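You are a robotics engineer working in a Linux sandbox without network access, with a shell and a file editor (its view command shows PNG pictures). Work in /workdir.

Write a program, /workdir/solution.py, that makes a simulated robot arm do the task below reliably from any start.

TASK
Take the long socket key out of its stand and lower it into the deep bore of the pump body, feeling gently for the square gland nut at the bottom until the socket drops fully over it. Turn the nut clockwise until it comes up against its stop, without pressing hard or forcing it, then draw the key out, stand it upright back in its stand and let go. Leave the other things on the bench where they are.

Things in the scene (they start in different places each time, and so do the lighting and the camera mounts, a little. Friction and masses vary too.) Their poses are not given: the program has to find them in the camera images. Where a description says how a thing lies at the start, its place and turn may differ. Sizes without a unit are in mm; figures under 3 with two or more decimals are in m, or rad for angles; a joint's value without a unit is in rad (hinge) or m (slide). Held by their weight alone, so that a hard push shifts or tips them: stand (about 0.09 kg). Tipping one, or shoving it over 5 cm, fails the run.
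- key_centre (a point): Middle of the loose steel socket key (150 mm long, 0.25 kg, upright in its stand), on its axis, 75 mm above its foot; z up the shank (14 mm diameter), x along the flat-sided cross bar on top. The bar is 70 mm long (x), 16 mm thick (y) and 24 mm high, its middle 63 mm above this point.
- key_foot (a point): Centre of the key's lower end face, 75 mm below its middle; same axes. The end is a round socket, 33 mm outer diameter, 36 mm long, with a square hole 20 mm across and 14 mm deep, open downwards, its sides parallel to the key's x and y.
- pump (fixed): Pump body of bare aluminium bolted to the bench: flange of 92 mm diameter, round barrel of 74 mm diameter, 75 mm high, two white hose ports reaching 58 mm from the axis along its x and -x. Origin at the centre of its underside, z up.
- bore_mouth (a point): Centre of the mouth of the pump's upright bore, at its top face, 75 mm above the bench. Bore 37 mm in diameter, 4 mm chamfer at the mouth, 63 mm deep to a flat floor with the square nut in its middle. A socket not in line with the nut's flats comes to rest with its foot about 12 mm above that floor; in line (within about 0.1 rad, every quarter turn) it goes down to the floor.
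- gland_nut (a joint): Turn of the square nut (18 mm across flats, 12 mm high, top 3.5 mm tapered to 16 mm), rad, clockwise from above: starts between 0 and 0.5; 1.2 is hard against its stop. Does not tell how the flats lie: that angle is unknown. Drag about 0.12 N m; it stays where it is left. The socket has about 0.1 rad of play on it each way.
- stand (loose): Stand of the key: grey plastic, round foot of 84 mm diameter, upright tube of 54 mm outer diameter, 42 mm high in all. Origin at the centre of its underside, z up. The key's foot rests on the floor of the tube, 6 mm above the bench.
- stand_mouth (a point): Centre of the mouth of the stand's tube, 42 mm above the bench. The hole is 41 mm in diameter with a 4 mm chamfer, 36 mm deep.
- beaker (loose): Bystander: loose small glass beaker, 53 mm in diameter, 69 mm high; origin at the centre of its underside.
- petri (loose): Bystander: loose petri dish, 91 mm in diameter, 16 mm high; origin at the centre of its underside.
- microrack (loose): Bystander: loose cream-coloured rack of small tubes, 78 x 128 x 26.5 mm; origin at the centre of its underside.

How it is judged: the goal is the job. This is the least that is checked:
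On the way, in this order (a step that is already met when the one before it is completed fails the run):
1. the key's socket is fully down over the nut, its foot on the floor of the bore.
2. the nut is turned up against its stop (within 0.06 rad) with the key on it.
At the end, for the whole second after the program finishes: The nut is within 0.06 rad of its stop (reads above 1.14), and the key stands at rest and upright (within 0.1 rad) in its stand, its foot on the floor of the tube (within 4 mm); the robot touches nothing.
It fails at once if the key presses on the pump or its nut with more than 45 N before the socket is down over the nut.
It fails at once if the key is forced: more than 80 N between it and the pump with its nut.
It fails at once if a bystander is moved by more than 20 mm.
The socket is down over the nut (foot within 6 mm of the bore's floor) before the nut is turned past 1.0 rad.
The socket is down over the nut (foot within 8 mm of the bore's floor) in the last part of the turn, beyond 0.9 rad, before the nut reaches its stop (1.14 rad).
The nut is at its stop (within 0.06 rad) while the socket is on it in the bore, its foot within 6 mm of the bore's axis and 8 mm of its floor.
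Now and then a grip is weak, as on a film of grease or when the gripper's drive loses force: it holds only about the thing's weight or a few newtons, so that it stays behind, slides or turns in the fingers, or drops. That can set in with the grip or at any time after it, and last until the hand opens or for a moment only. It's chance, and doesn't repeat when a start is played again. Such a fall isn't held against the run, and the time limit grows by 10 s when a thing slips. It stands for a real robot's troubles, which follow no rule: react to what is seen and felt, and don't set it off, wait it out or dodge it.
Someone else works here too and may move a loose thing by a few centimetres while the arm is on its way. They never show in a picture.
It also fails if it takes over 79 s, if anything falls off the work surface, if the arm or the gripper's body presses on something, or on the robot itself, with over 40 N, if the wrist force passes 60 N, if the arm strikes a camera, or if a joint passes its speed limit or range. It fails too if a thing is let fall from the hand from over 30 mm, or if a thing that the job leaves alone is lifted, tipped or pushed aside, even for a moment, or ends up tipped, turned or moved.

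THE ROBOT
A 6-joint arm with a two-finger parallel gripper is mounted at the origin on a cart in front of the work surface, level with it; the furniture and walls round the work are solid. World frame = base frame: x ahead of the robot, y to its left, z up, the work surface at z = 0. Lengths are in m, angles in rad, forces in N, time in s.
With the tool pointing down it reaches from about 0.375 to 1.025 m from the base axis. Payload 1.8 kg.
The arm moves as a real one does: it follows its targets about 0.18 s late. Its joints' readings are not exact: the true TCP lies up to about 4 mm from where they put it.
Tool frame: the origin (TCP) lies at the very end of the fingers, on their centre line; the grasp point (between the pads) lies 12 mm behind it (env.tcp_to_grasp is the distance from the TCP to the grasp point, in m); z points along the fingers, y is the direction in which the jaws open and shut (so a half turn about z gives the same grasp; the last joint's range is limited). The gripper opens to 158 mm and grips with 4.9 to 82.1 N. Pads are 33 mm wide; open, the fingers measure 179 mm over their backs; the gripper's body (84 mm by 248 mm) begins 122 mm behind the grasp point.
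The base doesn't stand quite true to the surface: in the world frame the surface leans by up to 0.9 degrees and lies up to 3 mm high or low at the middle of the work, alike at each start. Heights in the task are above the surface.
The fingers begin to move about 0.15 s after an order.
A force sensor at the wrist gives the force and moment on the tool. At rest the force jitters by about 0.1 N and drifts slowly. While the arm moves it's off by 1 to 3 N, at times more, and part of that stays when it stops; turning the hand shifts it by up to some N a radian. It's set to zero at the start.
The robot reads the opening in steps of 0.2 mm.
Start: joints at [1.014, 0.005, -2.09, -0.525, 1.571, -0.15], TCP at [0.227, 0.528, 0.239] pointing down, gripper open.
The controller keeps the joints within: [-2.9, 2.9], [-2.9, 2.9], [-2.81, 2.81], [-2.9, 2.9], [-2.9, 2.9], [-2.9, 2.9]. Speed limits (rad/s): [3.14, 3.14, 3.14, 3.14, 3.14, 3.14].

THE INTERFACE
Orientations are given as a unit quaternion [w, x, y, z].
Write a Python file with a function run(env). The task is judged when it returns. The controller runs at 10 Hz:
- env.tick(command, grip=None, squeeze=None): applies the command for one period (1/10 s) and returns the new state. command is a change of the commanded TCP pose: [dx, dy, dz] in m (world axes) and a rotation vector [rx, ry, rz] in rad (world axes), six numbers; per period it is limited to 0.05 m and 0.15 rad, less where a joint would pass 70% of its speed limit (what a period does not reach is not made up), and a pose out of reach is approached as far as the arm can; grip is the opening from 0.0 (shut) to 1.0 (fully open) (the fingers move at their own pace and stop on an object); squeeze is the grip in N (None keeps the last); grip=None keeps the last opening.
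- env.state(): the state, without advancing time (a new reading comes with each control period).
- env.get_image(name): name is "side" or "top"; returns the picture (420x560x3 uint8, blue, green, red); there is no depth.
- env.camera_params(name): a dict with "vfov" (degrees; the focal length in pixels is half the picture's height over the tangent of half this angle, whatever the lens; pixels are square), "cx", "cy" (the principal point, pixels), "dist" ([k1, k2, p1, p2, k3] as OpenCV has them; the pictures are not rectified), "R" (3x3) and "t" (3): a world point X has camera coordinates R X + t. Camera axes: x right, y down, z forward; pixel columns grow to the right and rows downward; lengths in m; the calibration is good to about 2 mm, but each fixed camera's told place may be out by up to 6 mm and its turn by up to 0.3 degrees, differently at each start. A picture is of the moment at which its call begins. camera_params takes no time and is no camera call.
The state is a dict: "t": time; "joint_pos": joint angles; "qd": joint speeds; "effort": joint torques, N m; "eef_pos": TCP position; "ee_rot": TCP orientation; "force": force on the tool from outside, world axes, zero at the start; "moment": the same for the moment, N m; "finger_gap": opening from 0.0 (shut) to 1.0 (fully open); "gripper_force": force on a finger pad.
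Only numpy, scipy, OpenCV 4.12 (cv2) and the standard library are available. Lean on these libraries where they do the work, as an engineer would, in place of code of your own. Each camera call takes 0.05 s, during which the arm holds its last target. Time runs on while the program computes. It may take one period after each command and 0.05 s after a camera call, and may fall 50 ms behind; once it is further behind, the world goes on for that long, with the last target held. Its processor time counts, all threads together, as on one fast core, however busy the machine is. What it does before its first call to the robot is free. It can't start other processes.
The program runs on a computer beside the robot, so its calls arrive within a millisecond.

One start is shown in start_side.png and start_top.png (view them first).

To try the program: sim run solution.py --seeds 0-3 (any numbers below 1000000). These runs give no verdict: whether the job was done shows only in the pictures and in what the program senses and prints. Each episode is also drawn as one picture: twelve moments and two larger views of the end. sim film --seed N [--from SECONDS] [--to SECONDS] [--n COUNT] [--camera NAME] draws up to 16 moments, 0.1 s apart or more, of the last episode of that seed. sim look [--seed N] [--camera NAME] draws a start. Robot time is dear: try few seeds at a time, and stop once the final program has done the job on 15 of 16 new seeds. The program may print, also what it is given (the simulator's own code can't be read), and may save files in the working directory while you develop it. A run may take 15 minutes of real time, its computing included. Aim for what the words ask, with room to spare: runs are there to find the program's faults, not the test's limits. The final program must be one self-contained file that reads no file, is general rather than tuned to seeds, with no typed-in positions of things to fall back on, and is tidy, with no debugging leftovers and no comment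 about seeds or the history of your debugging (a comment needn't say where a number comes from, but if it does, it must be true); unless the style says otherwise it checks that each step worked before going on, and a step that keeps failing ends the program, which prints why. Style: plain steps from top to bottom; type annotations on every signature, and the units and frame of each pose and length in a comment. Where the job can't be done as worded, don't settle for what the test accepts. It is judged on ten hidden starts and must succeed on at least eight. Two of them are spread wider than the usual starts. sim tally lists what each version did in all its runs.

View /workdir/start_side.png

View /workdir/start_top.png

```bash
cd /workdir; ls -la; sim --help; sim run --help; sim look --help; sim film --help; python3 -V; nproc
```

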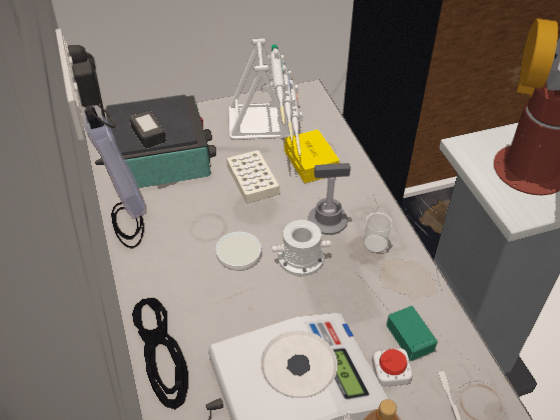

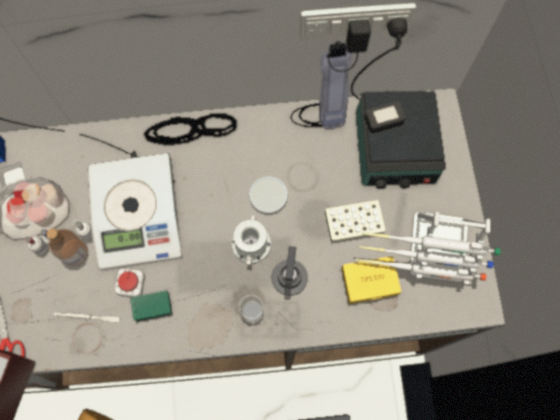

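```text
total 652
drwxr-xr-x  3 agent agent   4096 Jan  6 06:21 .
drwxr-xr-x 23 root  root    4096 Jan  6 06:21 ..
drwxr-xr-x  2 agent agent   4096 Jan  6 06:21 pics
-rw-r--r--  1 agent agent 308607 Jan  1  1970 start_side.png
-rw-r--r--  1 agent agent 340832 Jan  1  1970 start_top.png
usage: sim [-h] {run,look,film,tally} ...

positional arguments:
  {run,look,film,tally}

options:
  -h, --help            show this help message and exit
usage: sim run [-h] [--seeds SEEDS] [--film] program

positional arguments:
  program

options:
  -h, --help     show this help message and exit
  --seeds SEEDS
  --film
usage: sim look [-h] [--seed SEED] [--camera CAMERA]

options:
  -h, --help       show this help message and exit
  --seed SEED
  --camera CAMERA
usage: sim film [-h] [--seed SEED] [--from START] [--to STOP] [--n N]
                [--camera CAMERA]

options:
  -h, --help       show this help message and exit
  --seed SEED
  --from START
  --to STOP
  --n N
  --camera CAMERA
Python 3.13.15
4
```

```bash
cd /workdir; ls pics; for s in 0 1 2; do sim look --seed $s; done; ls pics; sim tally
cat > probe.py <<'E'
import numpy as np, cv2, pickle, time, os
def run(env):
    st=env.state(); print(st); print(env.tcp_to_grasp, [a for a in dir(env) if not a.startswith('_')])
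    d={'st':st}
    for n in ('side','top'):
        d[n]=[env.get_image(n) for _ in range(4)]; d[n+'_p']=env.camera_params(n); print(d[n+'_p'])
    os.makedirs('data',exist_ok=True)
    k=len(os.listdir('data'))
    pickle.dump(d,open('data/s%d_%d.pkl'%(k,int(d['top'][0].sum())),'wb'))
E
sim run probe.py --seeds 0; ls data pics
```

```text
picture: /workdir/pics/look_1.png
picture: /workdir/pics/look_2.png
picture: /workdir/pics/look_3.png
look_1.png
look_2.png
look_3.png
no runs yet
seed 0: ran (1.7 s)
  peaks (forces smoothed over 0.04 s; joint_speed as a share of its limit): {'wrist_N': 0.7, 'joint_speed': 0.0}
  printed:
    {'t': 0.0, 'joint_pos': array([ 1.01452187,  0.00558927, -2.09968283, -0.51869355,  1.57095723,
           -0.15050506]), 'qd': array([-0.00305911,  0.00624196, -0.01051817,  0.00452316, -0.00785132,
            0.00030374]), 'effort': array([ 4.29708253e-02, -3.89357511e+01,  2.34315235e+01, -5.36029203e+00,
           -2.98018786e-02,  1.84516569e-02]), 'eef_pos': array([0.22330735, 0.52254624, 0.2319331 ]), 'ee_rot': array([ 0.00323088,  0.83505692,  0.55010697, -0.00719974]), 'force': array([0., 0., 0.]), 'moment': array([-5.31191242e-05, -7.47403048e-04,  4.52111877e-04]), 'gripper_force': 0.0, 'finger_gap': 1.000253356979985}
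    0.0115 ['MotionError', 'camera_params', 'get_image', 'state', 'tcp_to_grasp', 'tick']
    {'vfov': 34.863867249964585, 'cx': 283.8607507470739, 'cy': 208.40891554095495, 'dist': array([-0.04139689,  0.        ,  0.        ,  0.        ,  0.        ]), 'R': array([[-0.95080883,  0.3097416 , -0.00476569],
           [ 0.22877401,  0.69172498, -0.68496642],
           [-0.20886605, -0.65236239, -0.72855905]]), 't': array([ 0.5809768 , -0.07858091,  1.50106994])}
    {'vfov': 38.616626160150695, 'cx': 276.624645832497, 'cy': 216.78281176427402, 'dist': array([-0.142445,  0.      ,  0.      ,  0.      ,  0.      ]), 'R': array([[-0.14866205, -0.9887898 , -0.01393993],
           [-0.94458632,  0.14615996, -0.29392848],
           [ 0.29267095, -0.03052854, -0.95572576]]), 't': array([0.11273717, 0.61313397, 1.20554346])}
1 run
data:
s0_102596126.pkl

pics:
look_1.png
look_2.png
look_3.png
```

View /workdir/pics/look_1.png

View /workdir/pics/look_2.png

View /workdir/pics/look_3.png

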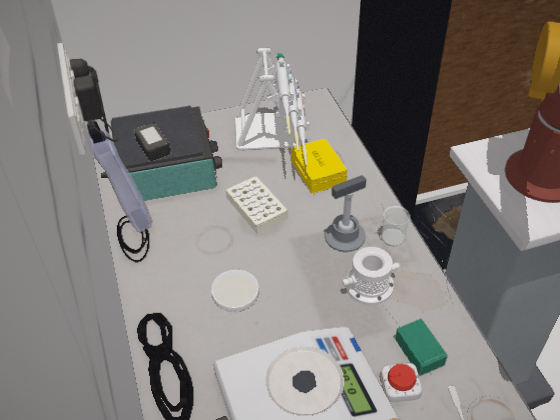

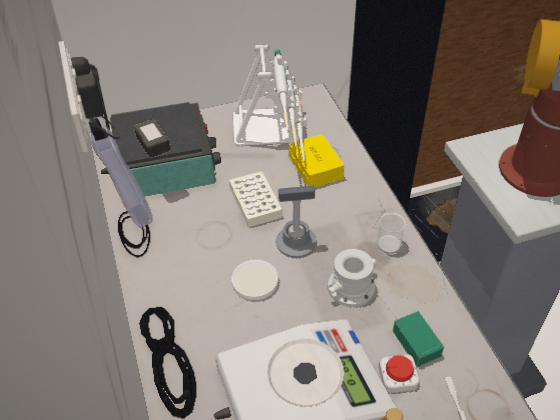

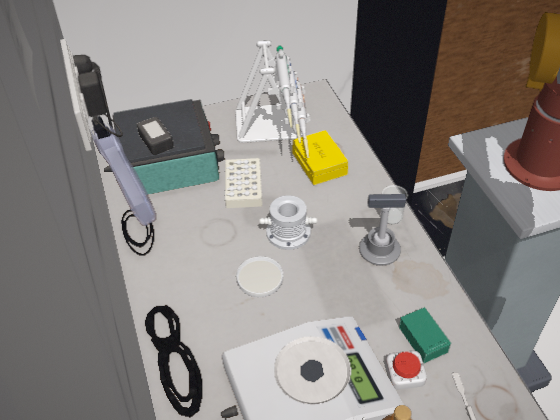

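```bash
cd /workdir; rm -r data; cat > probe.py <<'E'
import numpy as np, cv2, pickle, time, os
def run(env):
    d={'st':env.state()}
    for n in ('side','top'):
        d[n]=[env.get_image(n) for _ in range(3)]; d[n+'_p']=env.camera_params(n)
    os.makedirs('data',exist_ok=True)
    f='data/s_%d.pkl'%(int(d['top'][0].sum())); print(f)
    pickle.dump(d,open(f,'wb'))
E
sim run probe.py --seeds 0-15 > log0; python3 - <<'E'
import re,os
t=open('/workdir/log0').read()
for s,f in re.findall(r'seed (\d+):.*?(data/s_\d+.pkl)',t,re.S): os.rename('/workdir/'+f,'/workdir/data/start%02d.pkl'%int(s))
E
head -8 log0; ls data
cat > mont.py <<'E'
import pickle,cv2,numpy as np,glob
for n,(x0,y0,w,h) in (('side',(190,130,260,200)),('top',(170,150,260,200))):
    T=[]
    for f in sorted(glob.glob('data/start*.pkl'))[:16]:
        d=pickle.load(open(f,'rb')); T.append(cv2.resize(d[n][0][y0:y0+h,x0:x0+w],None,fx=1.7,fy=1.7,interpolation=cv2.INTER_CUBIC))
        p=d[n+'_p']; print(n,(-p['R'].T@p['t']).round(3),p['vfov'],p['dist'][0],(d[n][0].astype(float)-d[n][1]).std()/1.41)
    cv2.imwrite('m_%s.png'%n,np.vstack([np.hstack(T[i:i+4]) for i in range(0,16,4)]))
E
python3 mont.py
```

```text
seed 0: ran (1.6 s)
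  peaks (forces smoothed over 0.04 s; joint_speed as a share of its limit): {'wrist_N': 0.7, 'joint_speed': 0.0}
  printed:
    data/s_102598948.pkl
seed 1: ran (1.6 s)
  peaks (forces smoothed over 0.04 s; joint_speed as a share of its limit): {'wrist_N': 0.7, 'joint_speed': 0.0}
  printed:
    data/s_98653732.pkl
start00.pkl
start01.pkl
start02.pkl
start03.pkl
start04.pkl
start05.pkl
start06.pkl
start07.pkl
start08.pkl
start09.pkl
start10.pkl
start11.pkl
start12.pkl
start13.pkl
start14.pkl
start15.pkl
side [0.884 0.854 1.043] 34.863867249964585 -0.04139689348296122 0.9580199136060845
side [0.901 0.858 1.066] 34.863867249964585 -0.04139689348296122 0.9794704349153988
side [0.907 0.853 1.061] 34.863867249964585 -0.04139689348296122 0.9107409677333445
side [0.883 0.851 1.058] 34.863867249964585 -0.04139689348296122 1.0599701813379183
side [0.89  0.86  1.066] 34.863867249964585 -0.04139689348296122 0.9810920926510731
side [0.912 0.848 1.052] 34.863867249964585 -0.04139689348296122 1.1589131011238318
side [0.887 0.848 1.067] 34.863867249964585 -0.04139689348296122 1.085812039590035
side [0.886 0.835 1.037] 34.863867249964585 -0.04139689348296122 1.009425542503077
side [0.912 0.861 1.06 ] 34.863867249964585 -0.04139689348296122 0.9191210762407677
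side [0.903 0.834 1.049] 34.863867249964585 -0.04139689348296122 0.937015462067112
side [0.899 0.874 1.043] 34.863867249964585 -0.04139689348296122 0.8356258732261295
side [0.889 0.851 1.048] 34.863867249964585 -0.04139689348296122 0.8680280923696774
side [0.907 0.842 1.062] 34.863867249964585 -0.04139689348296122 1.1541334820570353
side [0.911 0.836 1.047] 34.863867249964585 -0.04139689348296122 1.0090113299452355
side [0.917 0.868 1.047] 34.863867249964585 -0.04139689348296122 1.0174652479405566
side [0.916 0.837 1.06 ] 34.863867249964585 -0.04139689348296122 1.1595424250620487
top [0.243 0.059 1.334] 38.616626160150695 -0.14244499942350625 1.7749143299369003
top [0.243 0.048 1.329] 38.616626160150695 -0.14244499942350625 1.8969850635941472
top [0.229 0.04  1.358] 38.616626160150695 -0.14244499942350625 1.8716905921144111
top [0.244 0.04  1.353] 38.616626160150695 -0.14244499942350625 1.8481335491049486
top [0.245 0.046 1.326] 38.616626160150695 -0.14244499942350625 1.865777780155022
top [0.219 0.046 1.356] 38.616626160150695 -0.14244499942350625 1.89949700580901
top [0.227 0.027 1.356] 38.616626160150695 -0.14244499942350625 1.882277159351185
top [0.244 0.057 1.326] 38.616626160150695 -0.14244499942350625 1.988021468514525
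top [0.218 0.053 1.348] 38.616626160150695 -0.14244499942350625 1.902796522044823
top [0.217 0.041 1.353] 38.616626160150695 -0.14244499942350625 1.8404173864554267
top [0.232 0.042 1.36 ] 38.616626160150695 -0.14244499942350625 1.8465968818685907
top [0.22  0.045 1.327] 38.616626160150695 -0.14244499942350625 1.7666571666858473
top [0.224 0.038 1.359] 38.616626160150695 -0.14244499942350625 1.863404765524068
top [0.243 0.032 1.336] 38.616626160150695 -0.14244499942350625 1.7657837442829725
top [0.219 0.042 1.327] 38.616626160150695 -0.14244499942350625 1.7980513810571717
top [0.223 0.031 1.326] 38.616626160150695 -0.14244499942350625 1.7904663301202237
```

View /workdir/m_side.png

View /workdir/m_top.png

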